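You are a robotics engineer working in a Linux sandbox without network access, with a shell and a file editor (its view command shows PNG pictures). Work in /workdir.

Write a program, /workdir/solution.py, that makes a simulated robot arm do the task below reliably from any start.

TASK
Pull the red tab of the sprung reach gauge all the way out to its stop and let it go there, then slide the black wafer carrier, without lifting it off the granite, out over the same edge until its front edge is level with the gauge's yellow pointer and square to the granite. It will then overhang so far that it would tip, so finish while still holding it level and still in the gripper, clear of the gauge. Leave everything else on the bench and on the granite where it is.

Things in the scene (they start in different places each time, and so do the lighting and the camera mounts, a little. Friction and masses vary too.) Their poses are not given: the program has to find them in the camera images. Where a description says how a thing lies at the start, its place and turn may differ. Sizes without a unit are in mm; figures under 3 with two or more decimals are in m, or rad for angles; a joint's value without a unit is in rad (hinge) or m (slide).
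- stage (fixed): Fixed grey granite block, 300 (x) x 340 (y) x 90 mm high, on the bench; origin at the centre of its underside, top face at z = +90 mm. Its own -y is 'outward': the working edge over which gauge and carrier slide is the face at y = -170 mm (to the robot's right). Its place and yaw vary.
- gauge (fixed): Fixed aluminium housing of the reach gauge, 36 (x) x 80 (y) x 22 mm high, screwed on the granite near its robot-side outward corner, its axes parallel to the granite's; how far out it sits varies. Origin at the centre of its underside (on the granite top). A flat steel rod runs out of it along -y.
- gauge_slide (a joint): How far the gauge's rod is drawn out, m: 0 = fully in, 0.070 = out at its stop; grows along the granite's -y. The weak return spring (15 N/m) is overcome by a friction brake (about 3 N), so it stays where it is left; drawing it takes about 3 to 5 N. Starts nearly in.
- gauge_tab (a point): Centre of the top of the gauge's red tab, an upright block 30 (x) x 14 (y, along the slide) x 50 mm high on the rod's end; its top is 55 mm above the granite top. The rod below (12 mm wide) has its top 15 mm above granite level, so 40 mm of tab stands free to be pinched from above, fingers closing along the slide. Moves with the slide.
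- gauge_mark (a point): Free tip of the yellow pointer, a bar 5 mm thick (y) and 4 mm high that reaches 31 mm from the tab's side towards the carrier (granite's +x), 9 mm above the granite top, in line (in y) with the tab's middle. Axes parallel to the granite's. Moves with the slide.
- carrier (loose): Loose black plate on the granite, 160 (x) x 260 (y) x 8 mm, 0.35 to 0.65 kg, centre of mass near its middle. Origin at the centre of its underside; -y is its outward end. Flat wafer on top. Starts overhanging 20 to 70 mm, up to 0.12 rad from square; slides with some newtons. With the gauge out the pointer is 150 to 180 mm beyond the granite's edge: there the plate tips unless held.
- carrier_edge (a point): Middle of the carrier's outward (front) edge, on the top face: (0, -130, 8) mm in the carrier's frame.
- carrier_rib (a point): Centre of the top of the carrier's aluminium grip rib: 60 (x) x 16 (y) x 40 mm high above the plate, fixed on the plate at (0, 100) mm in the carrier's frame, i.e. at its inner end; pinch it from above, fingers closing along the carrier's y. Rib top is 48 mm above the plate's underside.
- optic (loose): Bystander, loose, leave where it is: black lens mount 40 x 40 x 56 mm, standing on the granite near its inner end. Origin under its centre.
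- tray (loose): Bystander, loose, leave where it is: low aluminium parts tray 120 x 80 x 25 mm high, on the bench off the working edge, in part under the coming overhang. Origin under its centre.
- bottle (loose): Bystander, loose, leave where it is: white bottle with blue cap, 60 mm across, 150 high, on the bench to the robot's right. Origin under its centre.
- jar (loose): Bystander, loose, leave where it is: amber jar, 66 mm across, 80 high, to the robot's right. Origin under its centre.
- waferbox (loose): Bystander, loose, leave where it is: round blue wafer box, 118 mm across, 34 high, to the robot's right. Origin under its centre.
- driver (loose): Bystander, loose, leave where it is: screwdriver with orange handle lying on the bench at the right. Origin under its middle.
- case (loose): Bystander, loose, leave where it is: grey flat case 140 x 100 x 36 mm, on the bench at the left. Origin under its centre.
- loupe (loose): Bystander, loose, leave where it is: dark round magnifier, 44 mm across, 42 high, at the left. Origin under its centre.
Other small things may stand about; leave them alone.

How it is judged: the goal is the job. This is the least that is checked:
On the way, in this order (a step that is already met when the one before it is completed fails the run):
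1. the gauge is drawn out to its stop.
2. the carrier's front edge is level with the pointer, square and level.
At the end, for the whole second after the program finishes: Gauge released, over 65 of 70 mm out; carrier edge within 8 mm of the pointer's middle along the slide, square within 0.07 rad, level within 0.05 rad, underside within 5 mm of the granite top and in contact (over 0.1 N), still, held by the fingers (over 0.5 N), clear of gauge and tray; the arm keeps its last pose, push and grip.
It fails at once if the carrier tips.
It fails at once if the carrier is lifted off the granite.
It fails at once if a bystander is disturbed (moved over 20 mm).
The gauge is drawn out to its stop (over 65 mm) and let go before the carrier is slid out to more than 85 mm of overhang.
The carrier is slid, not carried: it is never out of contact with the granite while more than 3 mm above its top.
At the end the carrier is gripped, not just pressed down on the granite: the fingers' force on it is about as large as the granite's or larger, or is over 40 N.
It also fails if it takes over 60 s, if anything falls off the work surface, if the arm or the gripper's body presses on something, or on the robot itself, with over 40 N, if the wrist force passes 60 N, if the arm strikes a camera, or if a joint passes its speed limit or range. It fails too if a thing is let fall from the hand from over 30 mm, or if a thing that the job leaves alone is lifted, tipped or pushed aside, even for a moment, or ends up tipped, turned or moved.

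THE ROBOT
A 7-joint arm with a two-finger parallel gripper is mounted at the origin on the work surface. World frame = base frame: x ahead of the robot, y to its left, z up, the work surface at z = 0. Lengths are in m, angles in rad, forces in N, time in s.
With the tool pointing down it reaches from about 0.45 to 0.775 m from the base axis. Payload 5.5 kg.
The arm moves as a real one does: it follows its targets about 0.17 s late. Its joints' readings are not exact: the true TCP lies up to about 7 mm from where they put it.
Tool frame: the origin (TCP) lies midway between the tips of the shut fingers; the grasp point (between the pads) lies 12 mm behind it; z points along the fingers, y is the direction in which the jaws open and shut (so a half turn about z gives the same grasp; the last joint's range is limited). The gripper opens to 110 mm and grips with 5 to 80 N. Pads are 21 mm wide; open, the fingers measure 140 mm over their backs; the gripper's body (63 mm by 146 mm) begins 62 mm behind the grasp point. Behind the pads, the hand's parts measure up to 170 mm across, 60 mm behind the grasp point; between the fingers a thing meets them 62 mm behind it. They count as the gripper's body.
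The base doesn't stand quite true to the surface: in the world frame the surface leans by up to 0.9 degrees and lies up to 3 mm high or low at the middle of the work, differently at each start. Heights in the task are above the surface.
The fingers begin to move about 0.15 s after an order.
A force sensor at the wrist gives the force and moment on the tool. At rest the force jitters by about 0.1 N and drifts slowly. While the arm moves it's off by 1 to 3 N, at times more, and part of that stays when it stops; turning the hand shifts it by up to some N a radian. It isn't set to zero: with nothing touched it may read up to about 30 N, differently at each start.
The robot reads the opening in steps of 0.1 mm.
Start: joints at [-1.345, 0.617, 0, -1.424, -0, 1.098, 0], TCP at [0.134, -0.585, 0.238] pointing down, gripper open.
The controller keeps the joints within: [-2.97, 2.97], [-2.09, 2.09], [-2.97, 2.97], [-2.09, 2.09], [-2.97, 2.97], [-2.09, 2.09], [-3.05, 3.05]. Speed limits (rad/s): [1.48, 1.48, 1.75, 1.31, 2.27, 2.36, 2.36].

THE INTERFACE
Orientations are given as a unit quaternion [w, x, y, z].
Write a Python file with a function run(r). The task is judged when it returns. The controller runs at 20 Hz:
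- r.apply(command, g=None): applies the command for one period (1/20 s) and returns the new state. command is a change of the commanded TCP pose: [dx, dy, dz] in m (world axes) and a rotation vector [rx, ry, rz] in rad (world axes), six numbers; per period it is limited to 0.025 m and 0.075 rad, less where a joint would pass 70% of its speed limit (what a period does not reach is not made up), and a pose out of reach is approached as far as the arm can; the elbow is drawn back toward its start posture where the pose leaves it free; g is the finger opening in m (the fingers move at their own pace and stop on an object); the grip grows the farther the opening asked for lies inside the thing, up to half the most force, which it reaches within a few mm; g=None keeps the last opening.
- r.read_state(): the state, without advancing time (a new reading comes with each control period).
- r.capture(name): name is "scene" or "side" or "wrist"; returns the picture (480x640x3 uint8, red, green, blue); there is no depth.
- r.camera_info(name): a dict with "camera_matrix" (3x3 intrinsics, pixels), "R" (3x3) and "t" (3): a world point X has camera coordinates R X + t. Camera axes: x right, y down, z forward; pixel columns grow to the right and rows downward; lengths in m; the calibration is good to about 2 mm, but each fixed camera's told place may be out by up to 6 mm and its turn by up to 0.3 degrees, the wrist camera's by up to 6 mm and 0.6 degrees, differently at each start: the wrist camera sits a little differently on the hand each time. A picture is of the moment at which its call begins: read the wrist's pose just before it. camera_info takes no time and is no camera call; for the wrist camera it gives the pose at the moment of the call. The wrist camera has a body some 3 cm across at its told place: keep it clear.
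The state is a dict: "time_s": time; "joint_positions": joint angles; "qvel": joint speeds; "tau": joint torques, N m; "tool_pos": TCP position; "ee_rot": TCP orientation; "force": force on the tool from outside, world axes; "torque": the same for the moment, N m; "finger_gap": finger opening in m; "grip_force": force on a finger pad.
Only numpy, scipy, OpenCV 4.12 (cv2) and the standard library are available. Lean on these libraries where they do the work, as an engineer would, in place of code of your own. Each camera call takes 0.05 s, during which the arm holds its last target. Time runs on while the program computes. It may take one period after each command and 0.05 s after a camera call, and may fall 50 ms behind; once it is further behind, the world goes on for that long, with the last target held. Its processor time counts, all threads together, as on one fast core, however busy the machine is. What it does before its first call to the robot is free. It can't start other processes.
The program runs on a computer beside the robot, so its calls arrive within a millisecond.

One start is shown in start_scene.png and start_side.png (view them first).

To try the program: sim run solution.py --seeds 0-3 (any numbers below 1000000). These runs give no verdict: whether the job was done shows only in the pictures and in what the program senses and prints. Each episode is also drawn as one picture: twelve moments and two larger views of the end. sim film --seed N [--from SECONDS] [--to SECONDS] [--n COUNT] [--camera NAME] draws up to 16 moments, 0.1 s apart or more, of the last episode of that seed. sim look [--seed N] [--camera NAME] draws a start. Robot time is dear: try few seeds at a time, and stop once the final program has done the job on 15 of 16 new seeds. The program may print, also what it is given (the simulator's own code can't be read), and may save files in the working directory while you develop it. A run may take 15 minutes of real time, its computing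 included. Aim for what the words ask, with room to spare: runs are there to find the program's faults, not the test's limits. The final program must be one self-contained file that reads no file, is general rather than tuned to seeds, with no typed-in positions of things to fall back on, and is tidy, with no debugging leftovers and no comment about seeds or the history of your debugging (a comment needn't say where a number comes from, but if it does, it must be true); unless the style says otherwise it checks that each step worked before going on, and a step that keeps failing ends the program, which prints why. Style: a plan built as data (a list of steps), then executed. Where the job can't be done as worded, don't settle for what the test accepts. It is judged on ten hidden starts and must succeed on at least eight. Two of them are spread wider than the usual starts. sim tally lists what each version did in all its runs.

View /workdir/start_scene.png

View /workdir/start_side.png

```bash
cd /workdir; ls -la; sim --help; python3 -c "import cv2,scipy,numpy;print(cv2.__version__,scipy.__version__,numpy.__version__)"; nproc
```

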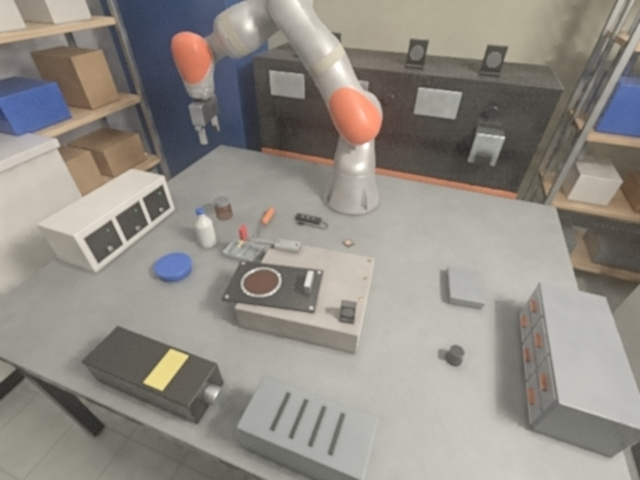

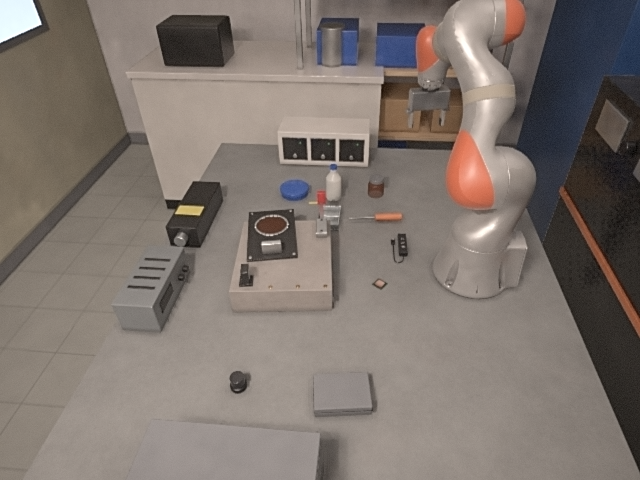

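```text
total 768
drwxr-xr-x  3 agent agent   4096 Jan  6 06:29 .
drwxr-xr-x 23 root  root    4096 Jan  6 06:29 ..
drwxr-xr-x  2 agent agent   4096 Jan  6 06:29 pics
-rw-r--r--  1 agent agent 377346 Jan  1  1970 start_scene.png
-rw-r--r--  1 agent agent 392451 Jan  1  1970 start_side.png
usage: sim [-h] {run,look,film,tally} ...

positional arguments:
  {run,look,film,tally}

options:
  -h, --help            show this help message and exit
4.12.0 1.16.1 2.3.5
4
```

```bash
cd /workdir; for c in run look film tally; do sim $c --help; done; sim look --seed 0 --camera wrist; sim look --seed 1; ls pics
```

```text
usage: sim run [-h] [--seeds SEEDS] [--film] program

positional arguments:
  program

options:
  -h, --help     show this help message and exit
  --seeds SEEDS
  --film
usage: sim look [-h] [--seed SEED] [--camera CAMERA]

options:
  -h, --help       show this help message and exit
  --seed SEED
  --camera CAMERA
usage: sim film [-h] [--seed SEED] [--from START] [--to STOP] [--n N]
                [--camera CAMERA]

options:
  -h, --help       show this help message and exit
  --seed SEED
  --from START
  --to STOP
  --n N
  --camera CAMERA
usage: sim tally [-h] [program]

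positional arguments:
  program

options:
  -h, --help  show this help message and exit
picture: /workdir/pics/look_1.png
picture: /workdir/pics/look_2.png
look_1.png
look_2.png
```

View /workdir/pics/look_1.png

View /workdir/pics/look_2.png

```bash
cd /workdir; mkdir -p d; cat > p0.py <<'E'
import numpy as np, cv2
def run(r):
    np.set_printoptions(precision=4,suppress=True)
    print(r.read_state())
    for n in ['scene','side','wrist']:
        c=r.camera_info(n); print(n,c); R=np.array(c['R']);print(-R.T@np.array(c['t']))
E
sim run p0.py --seeds 0
```

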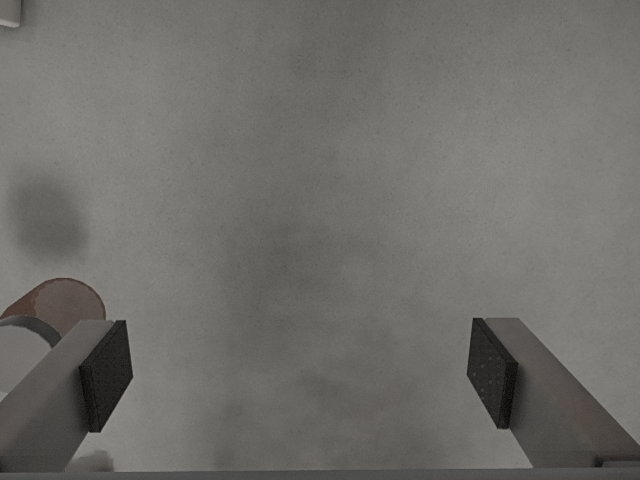

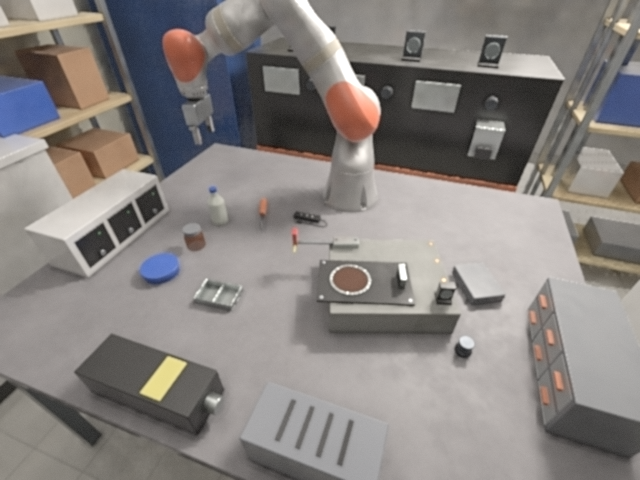

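```text
seed 0: ran (1.3 s)
  peaks (forces smoothed over 0.04 s; joint_speed as a share of its limit): {'wrist_N': 0.03, 'joint_speed': 0.0}
  printed:
    {'time_s': 0.0, 'joint_positions': array([-1.345 ,  0.6173,  0.    , -1.4244, -0.    ,  1.0983,  0.    ]), 'qvel': array([-0.0008, -0.0006, -0.0003, -0.0002,  0.0002,  0.0007,  0.0001]), 'tau': array([ -0.0848, -59.9553,  -0.6048,  24.746 ,  -0.6537,  -0.004 ,
             0.0074]), 'tool_pos': array([ 0.1343, -0.5848,  0.2375]), 'ee_rot': array([ 0.0006,  0.6229,  0.7823, -0.0005]), 'force': array([  3.3825,   6.4303, -10.7663]), 'torque': array([ 0.2084, -0.2219, -0.0682]), 'grip_force': 0.0, 'finger_gap': 0.11050499999999999}
    scene {'camera_matrix': array([[337.1205,   0.    , 322.6185],
           [  0.    , 337.1205, 247.7057],
           [  0.    ,   0.    ,   1.    ]]), 'R': array([[-0.3618,  0.9321,  0.0155],
           [ 0.6217,  0.2536, -0.7411],
           [-0.6947, -0.2585, -0.6713]]), 't': array([ 0.1401, -0.2212,  1.4771])}
    [1.2143 0.3073 0.8254]
    side {'camera_matrix': array([[453.9355,   0.    , 327.4062],
           [  0.    , 453.9355, 237.2987],
           [  0.    ,   0.    ,   1.    ]]), 'R': array([[-0.9899, -0.1409,  0.0155],
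           [-0.1006,  0.6216, -0.7769],
           [ 0.0998, -0.7706, -0.6295]]), 't': array([0.478 , 0.1222, 1.4509])}
    [0.3406 1.1095 1.0008]
    wrist {'camera_matrix': array([[472.3546,   0.    , 307.3699],
           [  0.    , 472.3546, 237.2748],
           [  0.    ,   0.    ,   1.    ]]), 'R': array([[-0.9746, -0.2239,  0.0005],
           [-0.2137,  0.9311,  0.2956],
           [-0.0666,  0.288 , -0.9553]]), 't': array([-0.0053,  0.5349,  0.5588])}
    [ 0.1464 -0.6601  0.3757]
1 run
```

```bash
cd /workdir; cat > p1.py <<'E'
import numpy as np, cv2, pickle, os, time
from scipy.spatial.transform import Rotation as Ro
def rot(s): 
    q=s['ee_rot']; return Ro.from_quat([q[1],q[2],q[3],q[0]])
def run(r):
    np.set_printoptions(precision=4,suppress=True)
    D=[]
    def snap(n):
        s=r.read_state(); c=r.camera_info(n); D.append((n,s,c,r.capture(n)))
    for n in ['scene','side','wrist']: snap(n)
    s=r.read_state(); P=[np.array(s['tool_pos']),rot(s)]
    def go(p,yaw,T):
        R=Ro.from_euler('z',yaw)*Ro.from_euler('y',np.pi)
        p=np.array(p); dp=p-P[0]; dr=(R*P[1].inv()).as_rotvec(); n=int(T*20)
        u=np.linspace(0,1,n+1); u=u*u*(3-2*u)
        for d in np.diff(u): r.apply(np.r_[dp*d,dr*d])
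        for i in range(12): s=r.apply(np.zeros(6))
        P[:]=p,R
        print(s['time_s'],s['tool_pos']-p,(rot(s)*R.inv()).as_rotvec(),s['force'],s['joint_positions'])
    go([0.42,-0.40,0.38],-0.7,2)
    go([0.6,-0.10,0.38],0,2); snap('wrist')
    go([0.6,0.05,0.38],0,1); snap('wrist')
    go([0.58,-0.2,0.28],0,1.5); snap('wrist')
    snap('scene');snap('side')
    k=len(os.listdir('d')); pickle.dump(D,open('d/s%d_%d.pk'%(k,int(D[0][2]['camera_matrix'][0,0]*100)),'wb'))
E
sim run p1.py --seeds 0-5; ls d
```

```text
seed 0: ran (10.6 s)
  peaks (forces smoothed over 0.04 s; joint_speed as a share of its limit): {'wrist_N': 1.54, 'joint_speed': 0.26}
  printed:
    2.75 [-0. -0. -0.] [-0. -0. -0.] [ -2.1116   5.7229 -11.0292] [-0.8539  0.4635  0.1402 -1.2931 -0.0636  1.3893 -0.0168]
    5.35 [-0. -0. -0.] [-0.  0. -0.] [ -6.0689   1.5366 -10.6657] [-0.2831  0.5366  0.1942 -1.1873 -0.0998  1.4266 -0.1013]
    7.0 [-0. -0. -0.] [-0. -0.  0.] [ -6.0821   1.8249 -10.9137] [-0.0004  0.5179  0.1346 -1.2113 -0.0673  1.4166  0.127 ]
    9.15 [0. 0. 0.] [-0. -0. -0.] [ -6.0271   1.6013 -10.7535] [-0.3431  0.6066  0.0175 -1.3261 -0.0106  1.209  -0.325 ]
seed 1: ran (10.6 s)
  peaks (forces smoothed over 0.04 s; joint_speed as a share of its limit): {'wrist_N': 1.54, 'joint_speed': 0.26}
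  printed:
    2.75 [ 0. -0. -0.] [-0. -0. -0.] [ 2.908  -3.0378 -2.9311] [-0.8539  0.4635  0.1402 -1.2931 -0.0636  1.3893 -0.0168]
    5.35 [-0. -0. -0.] [ 0.  0. -0.] [ 2.7511  0.6798 -2.7188] [-0.2831  0.5366  0.1942 -1.1873 -0.0998  1.4266 -0.1013]
    7.0 [-0. -0. -0.] [0. 0. 0.] [ 2.8585  0.7853 -2.7228] [-0.0004  0.5179  0.1346 -1.2113 -0.0673  1.4166  0.127 ]
    9.15 [0. 0. 0.] [0. 0. 0.] [ 2.8142  0.8877 -2.6693] [-0.3431  0.6066  0.0175 -1.3261 -0.0106  1.209  -0.325 ]
seed 2: ran (10.6 s)
  peaks (forces smoothed over 0.04 s; joint_speed as a share of its limit): {'wrist_N': 1.54, 'joint_speed': 0.26}
  printed:
    2.75 [-0. -0. -0.] [-0. -0. -0.] [-0.0033 -1.1301 -9.4411] [-0.8539  0.4635  0.1402 -1.2931 -0.0636  1.3893 -0.0168]
    5.35 [-0.  0. -0.] [ 0.  0. -0.] [-0.8107  0.0279 -9.2001] [-0.2831  0.5366  0.1942 -1.1874 -0.0998  1.4266 -0.1013]
    7.0 [-0. -0. -0.] [-0.  0.  0.] [-0.581   0.0565 -9.3239] [-0.0004  0.5179  0.1346 -1.2113 -0.0673  1.4166  0.127 ]
    9.15 [-0.  0. -0.] [-0.  0.  0.] [-0.4977  0.0516 -9.296 ] [-0.3431  0.6066  0.0175 -1.3261 -0.0106  1.209  -0.325 ]
seed 3: ran (10.6 s)
  peaks (forces smoothed over 0.04 s; joint_speed as a share of its limit): {'wrist_N': 1.53, 'joint_speed': 0.26}
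  printed:
    2.75 [-0. -0. -0.] [-0. -0. -0.] [ 1.8361  0.2453 -0.1379] [-0.8539  0.4635  0.1402 -1.2931 -0.0636  1.3893 -0.0168]
    5.35 [-0. -0. -0.] [ 0.  0. -0.] [ 1.0803  0.0949 -0.1226] [-0.2831  0.5366  0.1942 -1.1874 -0.0998  1.4266 -0.1013]
    7.0 [-0. -0. -0.] [-0.  0.  0.] [ 0.9228 -0.0049  0.2546] [-0.0004  0.5179  0.1346 -1.2113 -0.0673  1.4166  0.127 ]
    9.15 [-0.  0. -0.] [-0.  0. -0.] [0.9364 0.2403 0.091 ] [-0.3431  0.6066  0.0175 -1.3261 -0.0106  1.209  -0.325 ]
seed 4: ran (10.6 s)
  peaks (forces smoothed over 0.04 s; joint_speed as a share of its limit): {'wrist_N': 1.53, 'joint_speed': 0.26}
  printed:
    2.75 [ 0. -0. -0.] [-0. -0. -0.] [-5.5791 -2.0499 -2.1878] [-0.8539  0.4635  0.1402 -1.2931 -0.0636  1.3893 -0.0168]
    5.35 [ 0. -0. -0.] [0. 0. 0.] [-2.6049 -2.0929 -2.3758] [-0.2831  0.5366  0.1942 -1.1873 -0.0998  1.4267 -0.1013]
    7.0 [ 0. -0. -0.] [0. 0. 0.] [-2.3483 -2.3936 -2.3533] [-0.0004  0.5179  0.1346 -1.2113 -0.0673  1.4166  0.127 ]
    9.15 [0. 0. 0.] [-0.  0.  0.] [-2.6251 -2.0578 -2.2001] [-0.3431  0.6066  0.0175 -1.3261 -0.0106  1.209  -0.325 ]
seed 5: ran (10.6 s)
  peaks (forces smoothed over 0.04 s; joint_speed as a share of its limit): {'wrist_N': 1.52, 'joint_speed': 0.26}
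  printed:
    2.75 [ 0. -0. -0.] [-0. -0. -0.] [-0.2842 -9.0643 -1.4047] [-0.8539  0.4635  0.1402 -1.2931 -0.0636  1.3893 -0.0167]
    5.35 [-0. -0. -0.] [ 0.  0. -0.] [ -0.6572 -11.0002  -1.3284] [-0.2831  0.5366  0.1942 -1.1873 -0.0999  1.4266 -0.1013]
    7.0 [ 0. -0.  0.] [0. 0. 0.] [ -0.4625 -11.3325  -1.5146] [-0.0004  0.5179  0.1346 -1.2113 -0.0673  1.4166  0.127 ]
    9.15 [0. 0. 0.] [-0.  0. -0.] [ -0.7457 -11.0517  -1.3226] [-0.3431  0.6066  0.0175 -1.326  -0.0106  1.209  -0.325 ]
seed 0 drawn, picture: /workdir/pics/film_7_0.png
seed 1 drawn, picture: /workdir/pics/film_7_1.png
seed 2 drawn, picture: /workdir/pics/film_7_2.png
seed 3 drawn, picture: /workdir/pics/film_7_3.png
seed 4 drawn, picture: /workdir/pics/film_7_4.png
seed 5 drawn, picture: /workdir/pics/film_7_5.png
6 run
s0_33712.pk
s1_33712.pk
s2_33712.pk
s3_33712.pk
s4_33712.pk
s5_33712.pk
```

```bash
cd /workdir; cat > v.py <<'E'
import pickle,glob,cv2,numpy as np
F=sorted(glob.glob('d/s*.pk'))
D=[pickle.load(open(f,'rb')) for f in F]
for k in (0,1):
    cv2.imwrite('m%d.png'%k,np.vstack([np.hstack([d[i][3] for i in (3,4,5)]) for d in D[3*k:3*k+3]])[...,::-1])
cv2.imwrite('m2.png',np.vstack([np.hstack([d[i][3] for d in D[k:k+3]]) for i in (0,1) for k in (0,3)])[...,::-1])
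for d in D: print([ (x[0],x[2]['camera_matrix'][[0,0,1],[0,2,2]]) for x in d[:3]], -d[2][2]['R'].T@d[2][2]['t'])
E
python3 v.py
```

View /workdir/m0.png

View /workdir/m1.png

View /workdir/m2.png

```text
[('scene', array([337.12054524, 322.61848123, 247.70573121])), ('side', array([453.93549749, 327.40622378, 237.29871743])), ('wrist', array([472.3546379 , 307.36990768, 237.27476061]))] [ 0.14639443 -0.6601407   0.37568639]
[('scene', array([337.12054524, 322.61848123, 247.70573121])), ('side', array([453.93549749, 327.40622378, 237.29871743])), ('wrist', array([472.3546379 , 307.36990768, 237.27476061]))] [ 0.14639778 -0.66014044  0.37568954]
[('scene', array([337.12054524, 322.61848123, 247.70573121])), ('side', array([453.93549749, 327.40622378, 237.29871743])), ('wrist', array([472.3546379 , 307.36990768, 237.27476061]))] [ 0.14639582 -0.66014169  0.37568754]
[('scene', array([337.12054524, 322.61848123, 247.70573121])), ('side', array([453.93549749, 327.40622378, 237.29871743])), ('wrist', array([472.3546379 , 307.36990768, 237.27476061]))] [ 0.14639181 -0.66014667  0.37568246]
[('scene', array([337.12054524, 322.61848123, 247.70573121])), ('side', array([453.93549749, 327.40622378, 237.29871743])), ('wrist', array([472.3546379 , 307.36990768, 237.27476061]))] [ 0.14639399 -0.66014656  0.37568449]
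[('scene', array([337.12054524, 322.61848123, 247.70573121])), ('side', array([453.93549749, 327.40622378, 237.29871743])), ('wrist', array([472.3546379 , 307.36990768, 237.27476061]))] [ 0.14639375 -0.66013916  0.37568628]
```

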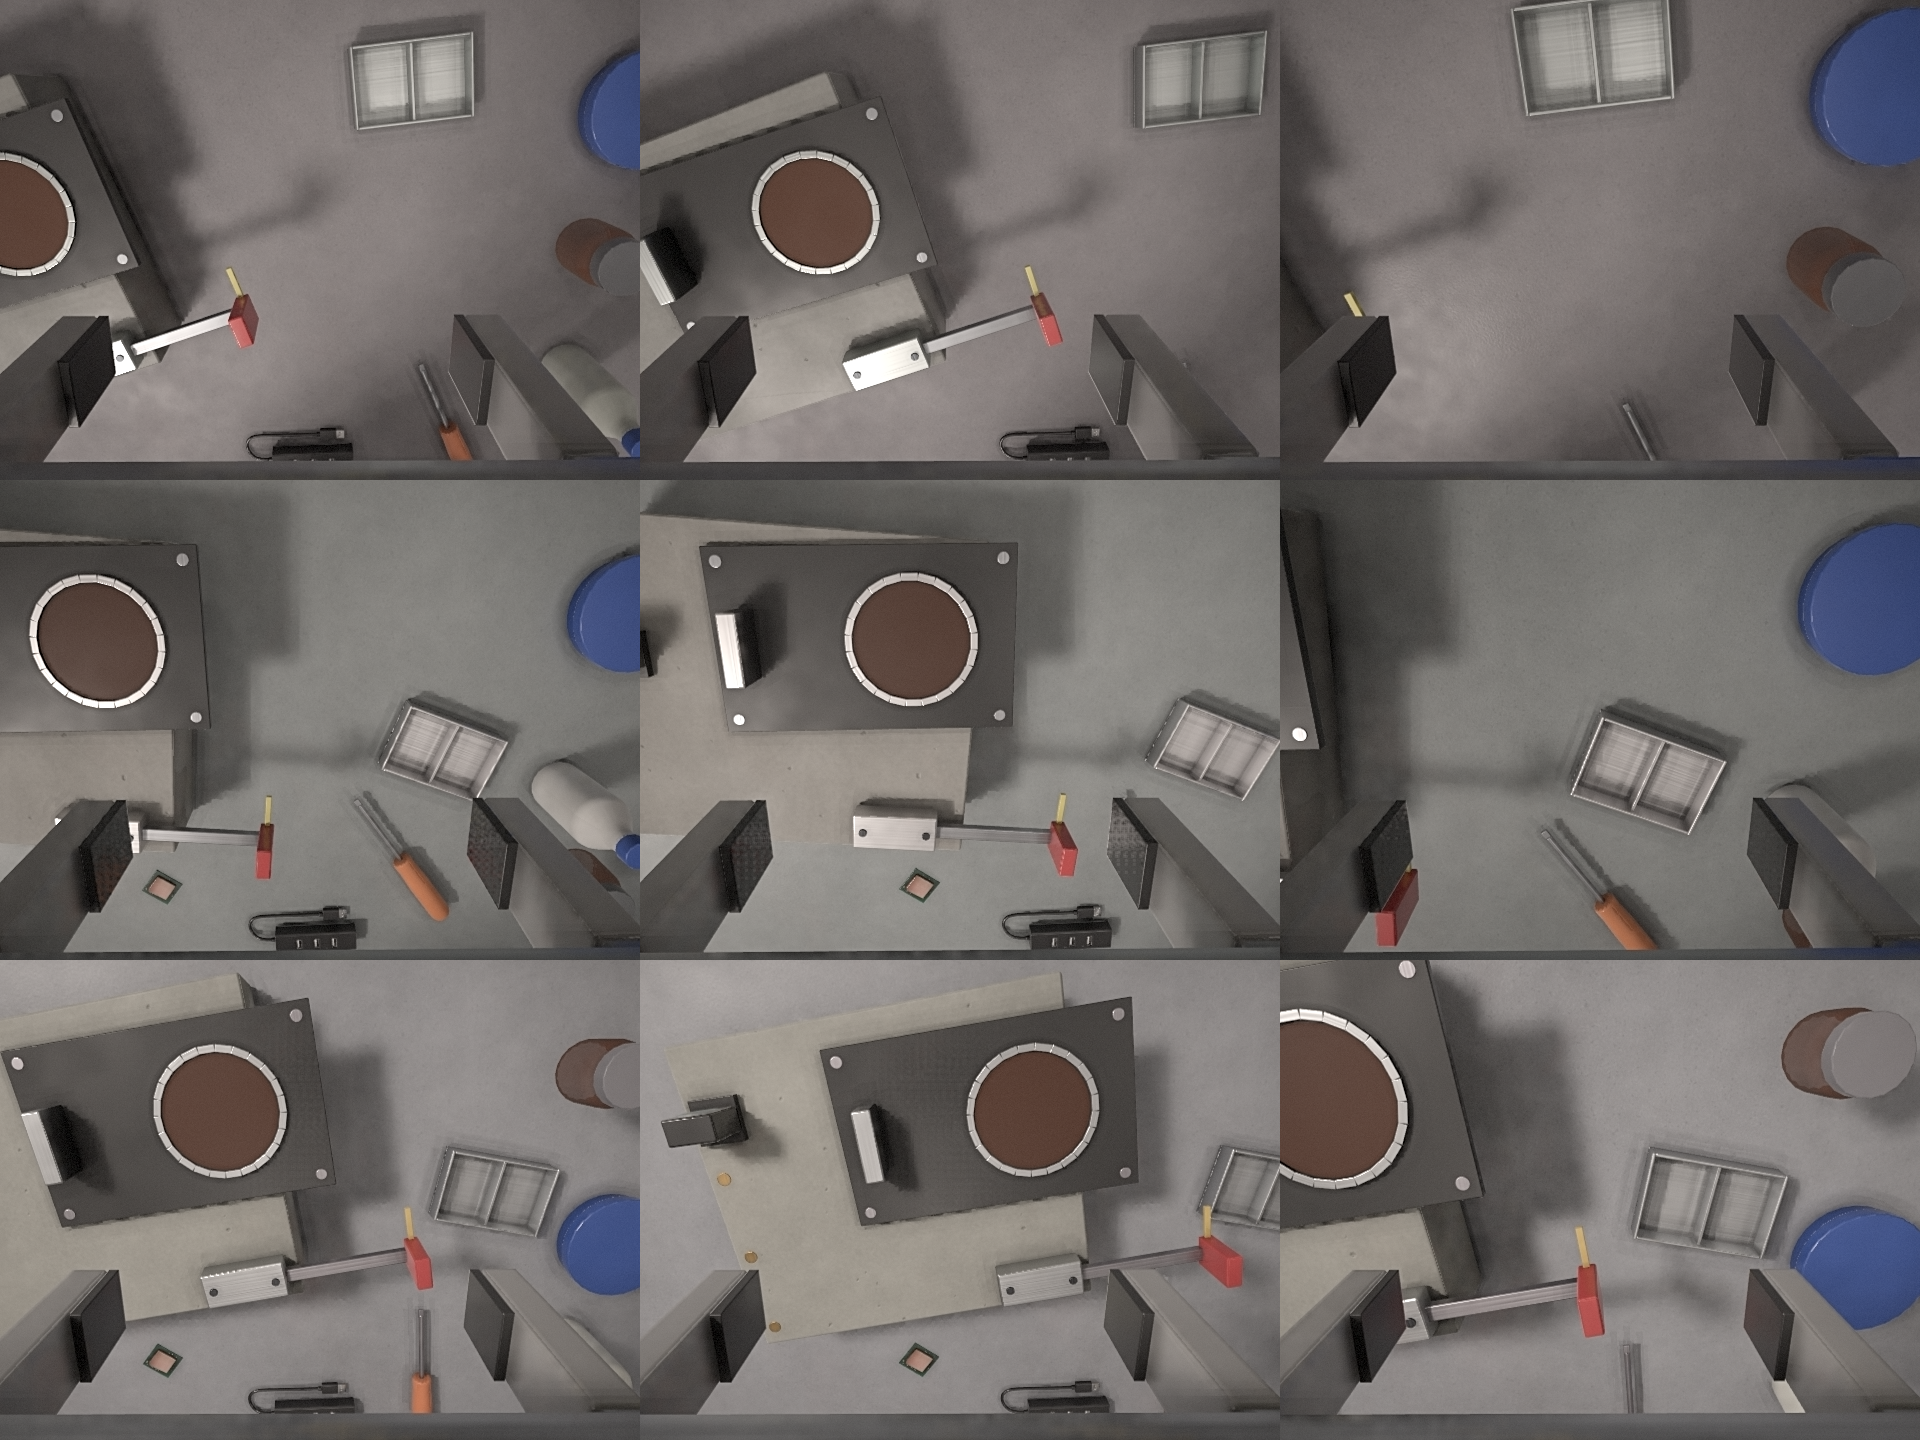

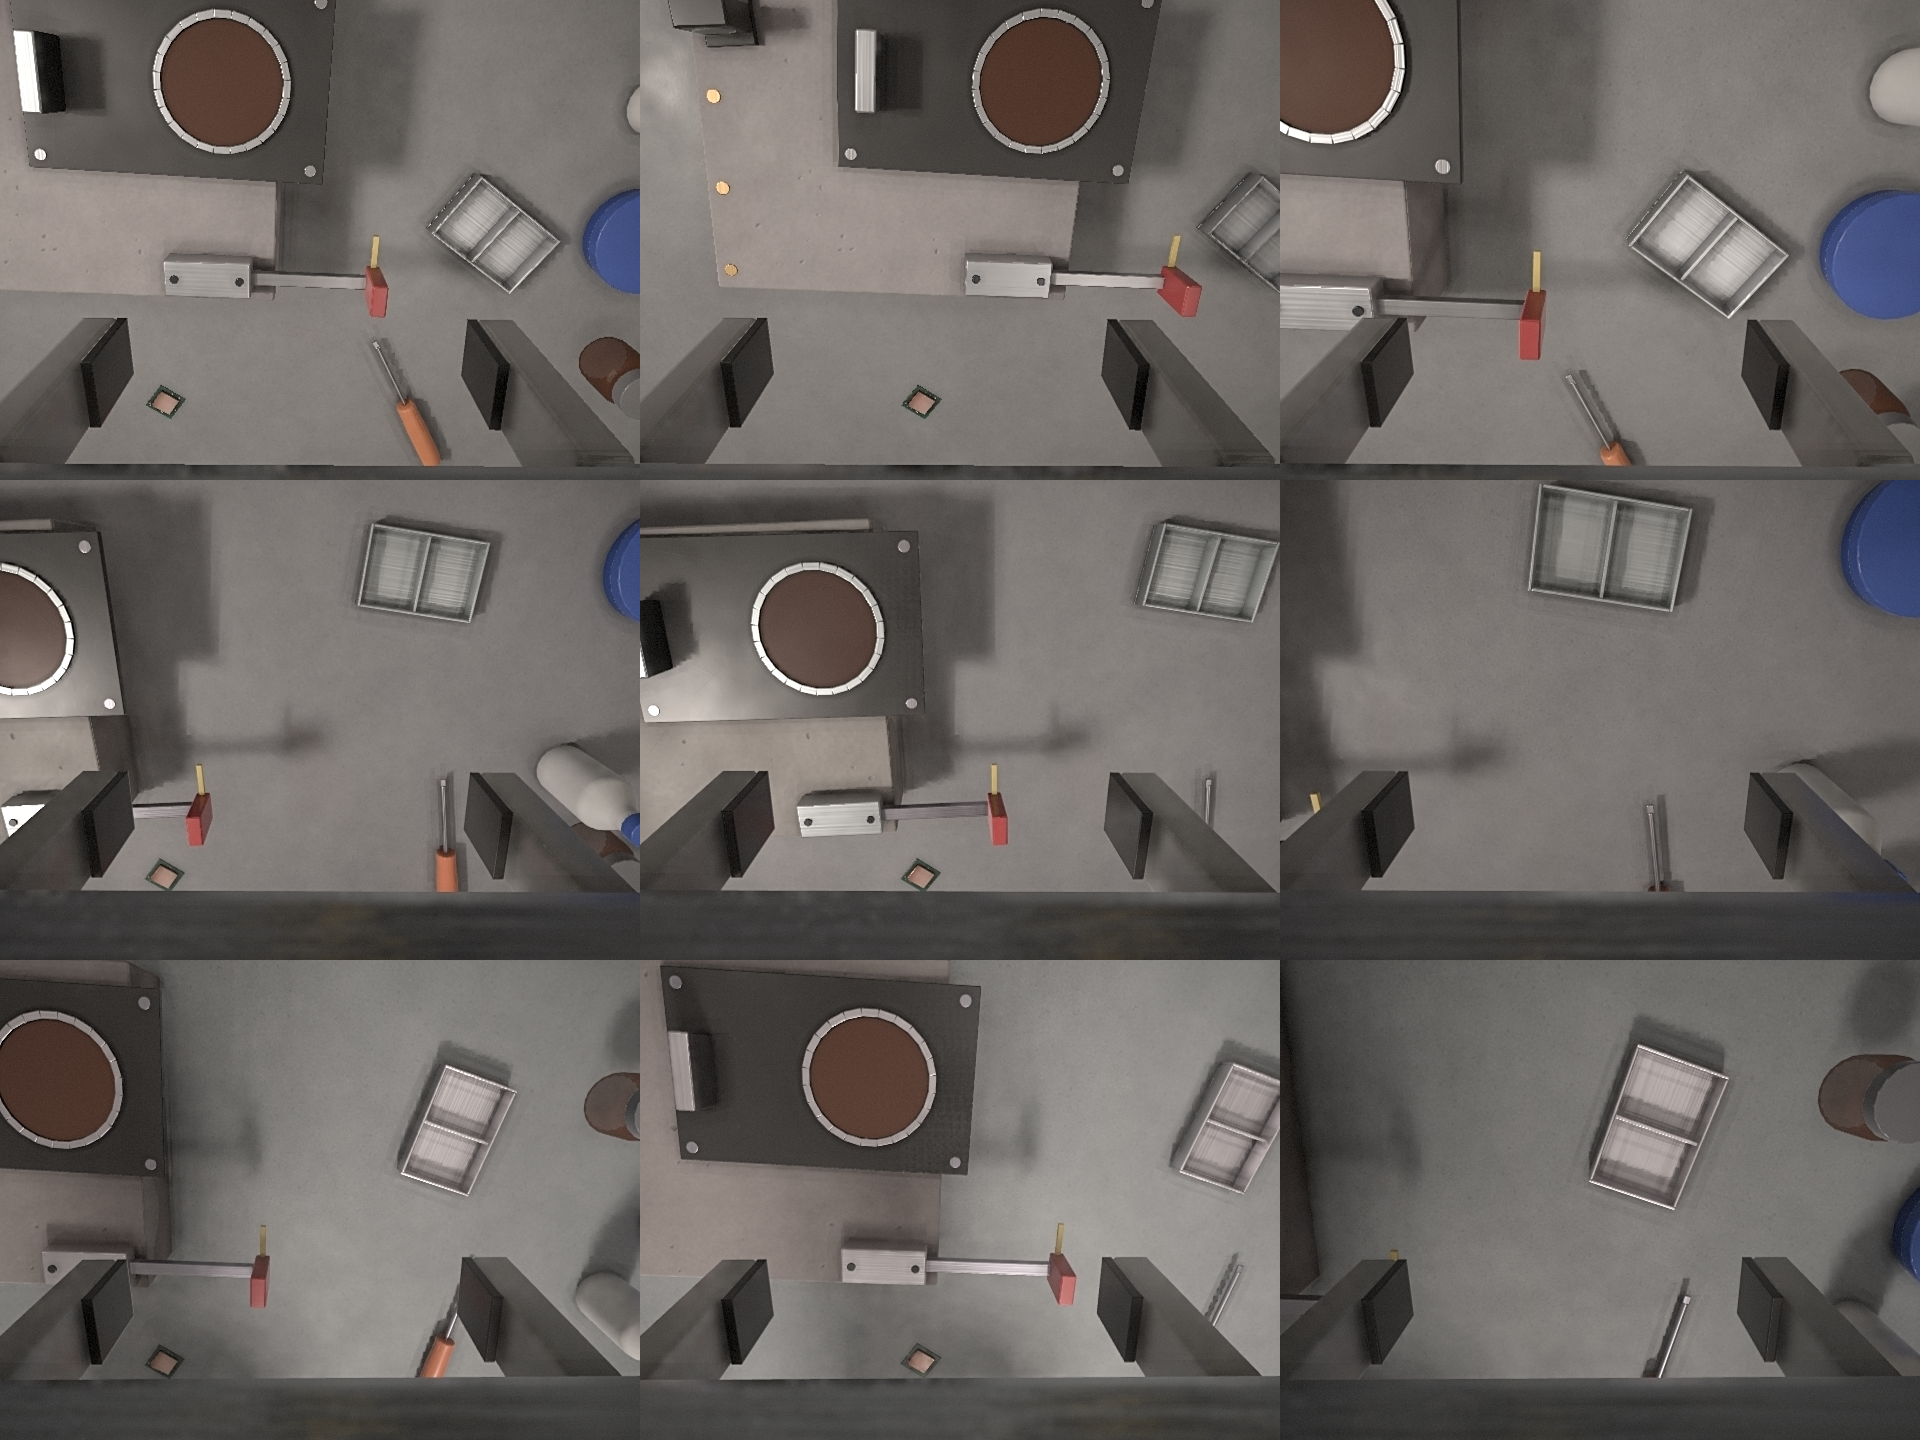

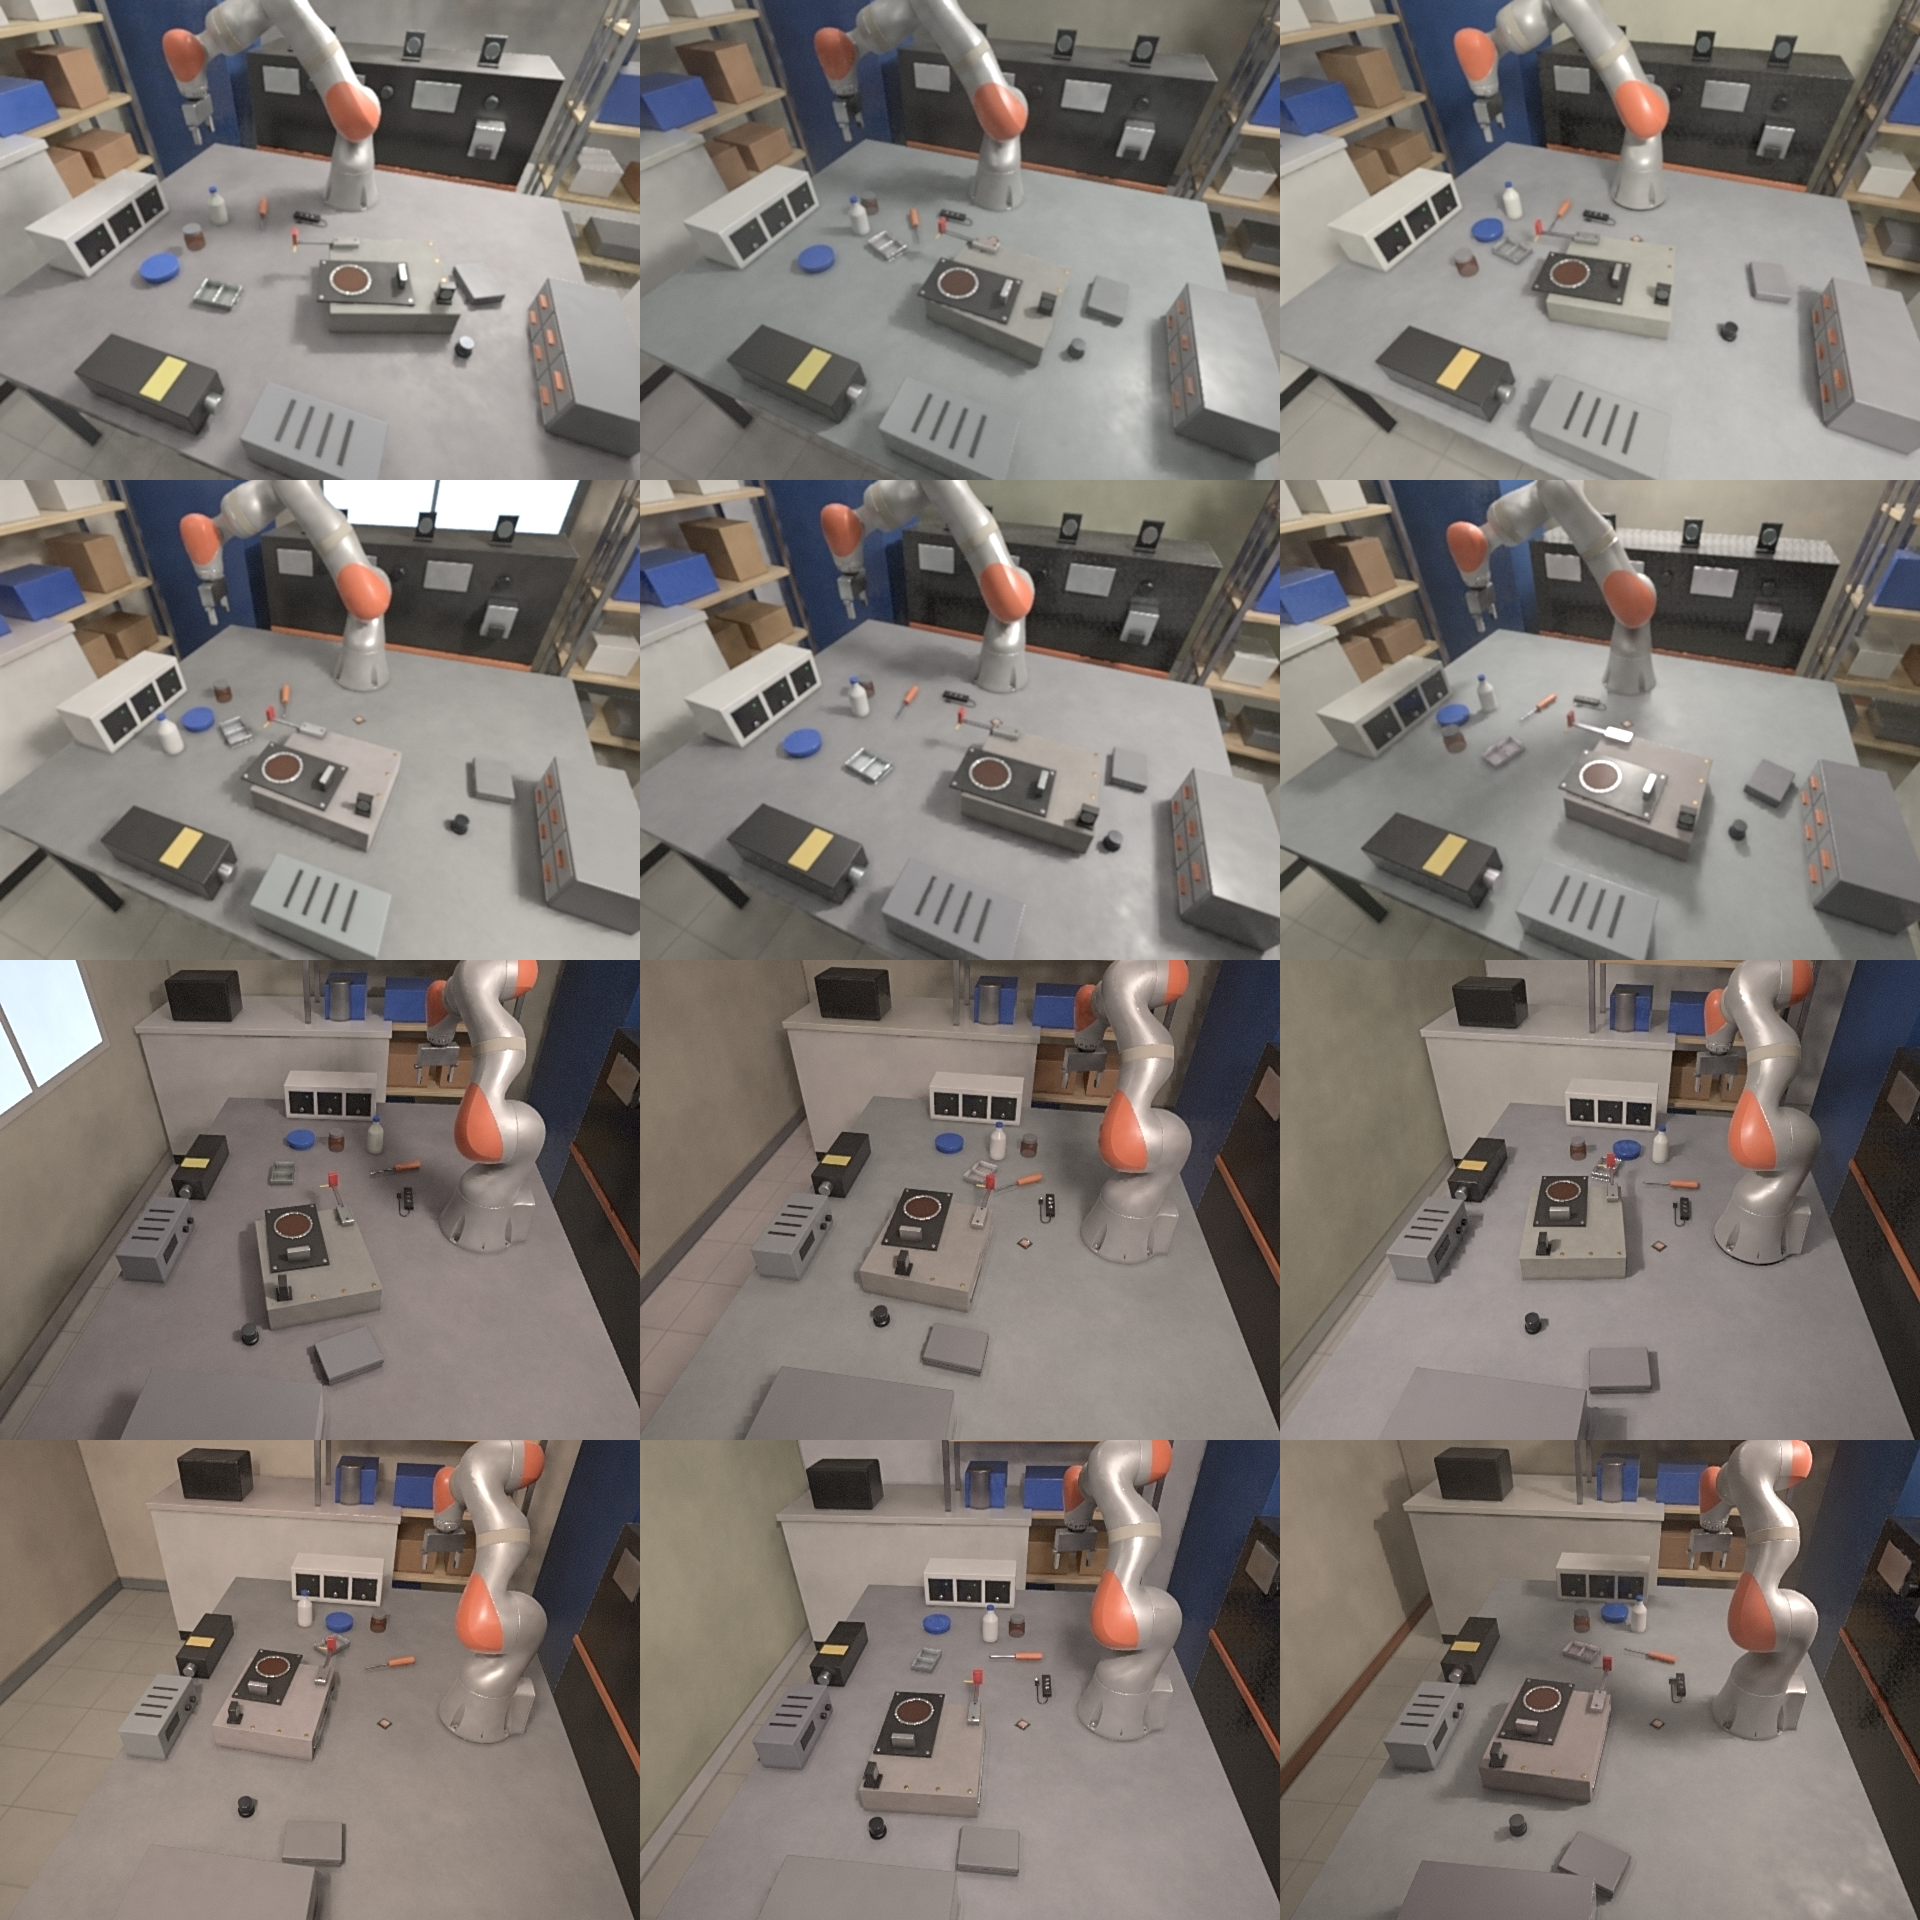

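```bash
cd /workdir; cat > v2.py <<'E'
import pickle,glob,cv2,numpy as np
F=sorted(glob.glob('d/s*.pk'))
D=[pickle.load(open(f,'rb')) for f in F]
def ortho(v,z,x0,y0,W,H,s):
    c=v[2];K=c['camera_matrix'];R=c['R'];t=c['t']
    A=np.array([[0,-s,x0],[-s,0,y0],[0,0,z]]); Hm=K@(R@A+np.outer(t,[0,0,1]))
    return cv2.warpPerspective(v[3],Hm,(W,H),flags=cv2.WARP_INVERSE_MAP|cv2.INTER_CUBIC)
cv2.imwrite('m0.png',np.vstack([ortho(D[2][4],0.098,0.76,0.3,1200,760,0.0005),ortho(D[1][4],0.098,0.76,0.3,1200,760,0.0005)])[...,::-1])
cv2.imwrite('m1.png',np.vstack([cv2.resize(D[3][5][3][180:400,0:320],None,fx=4,fy=4,interpolation=cv2.INTER_CUBIC),cv2.resize(D[1][4][3][260:480,170:490],None,fx=4,fy=4,interpolation=cv2.INTER_CUBIC)])[...,::-1])
for d in D:
  for i in (0,1,4):
    hsv=cv2.cvtColor(d[i][3],cv2.COLOR_RGB2HSV); h=(hsv[...,0].astype(int)+90)%180-90
    m=((abs(h)<=4)&(hsv[...,1]>110)&(hsv[...,2]>60)).astype(np.uint8)
    n,l,st,ce=cv2.connectedComponentsWithStats(m)
    print(i,[(st[k,4].item(),ce[k].round().tolist(),np.median(h[l==k]).item(),np.median(hsv[l==k][:,1]).item()) for k in range(1,n) if st[k,4]>12])
E
python3 v2.py
```

View /workdir/m0.png

View /workdir/m1.png

```text
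0 []
1 [(108, [333.0, 219.0], 1.0, 143.5)]
4 [(423, [411.0, 328.0], 1.0, 131.0)]
0 []
1 [(108, [350.0, 222.0], 1.0, 146.5)]
4 [(762, [424.0, 372.0], 1.0, 130.0)]
0 [(41, [258.0, 227.0], 1.0, 120.0)]
1 [(86, [330.0, 200.0], 1.0, 138.0)]
4 [(1399, [581.0, 302.0], 1.0, 140.0)]
0 [(54, [270.0, 233.0], 1.0, 125.0)]
1 [(103, [331.0, 204.0], 2.0, 142.0)]
4 [(1257, [539.0, 292.0], 1.0, 136.0)]
0 [(19, [320.0, 235.0], 1.0, 115.0)]
1 [(112, [337.0, 236.0], 1.0, 139.0)]
4 [(14, [350.0, 321.0], 4.0, 124.5), (472, [359.0, 346.0], 1.0, 139.0)]
0 []
1 [(80, [327.0, 223.0], 1.0, 133.5)]
4 [(27, [428.0, 315.0], 1.0, 120.0), (49, [420.0, 328.0], 1.0, 115.0)]
```

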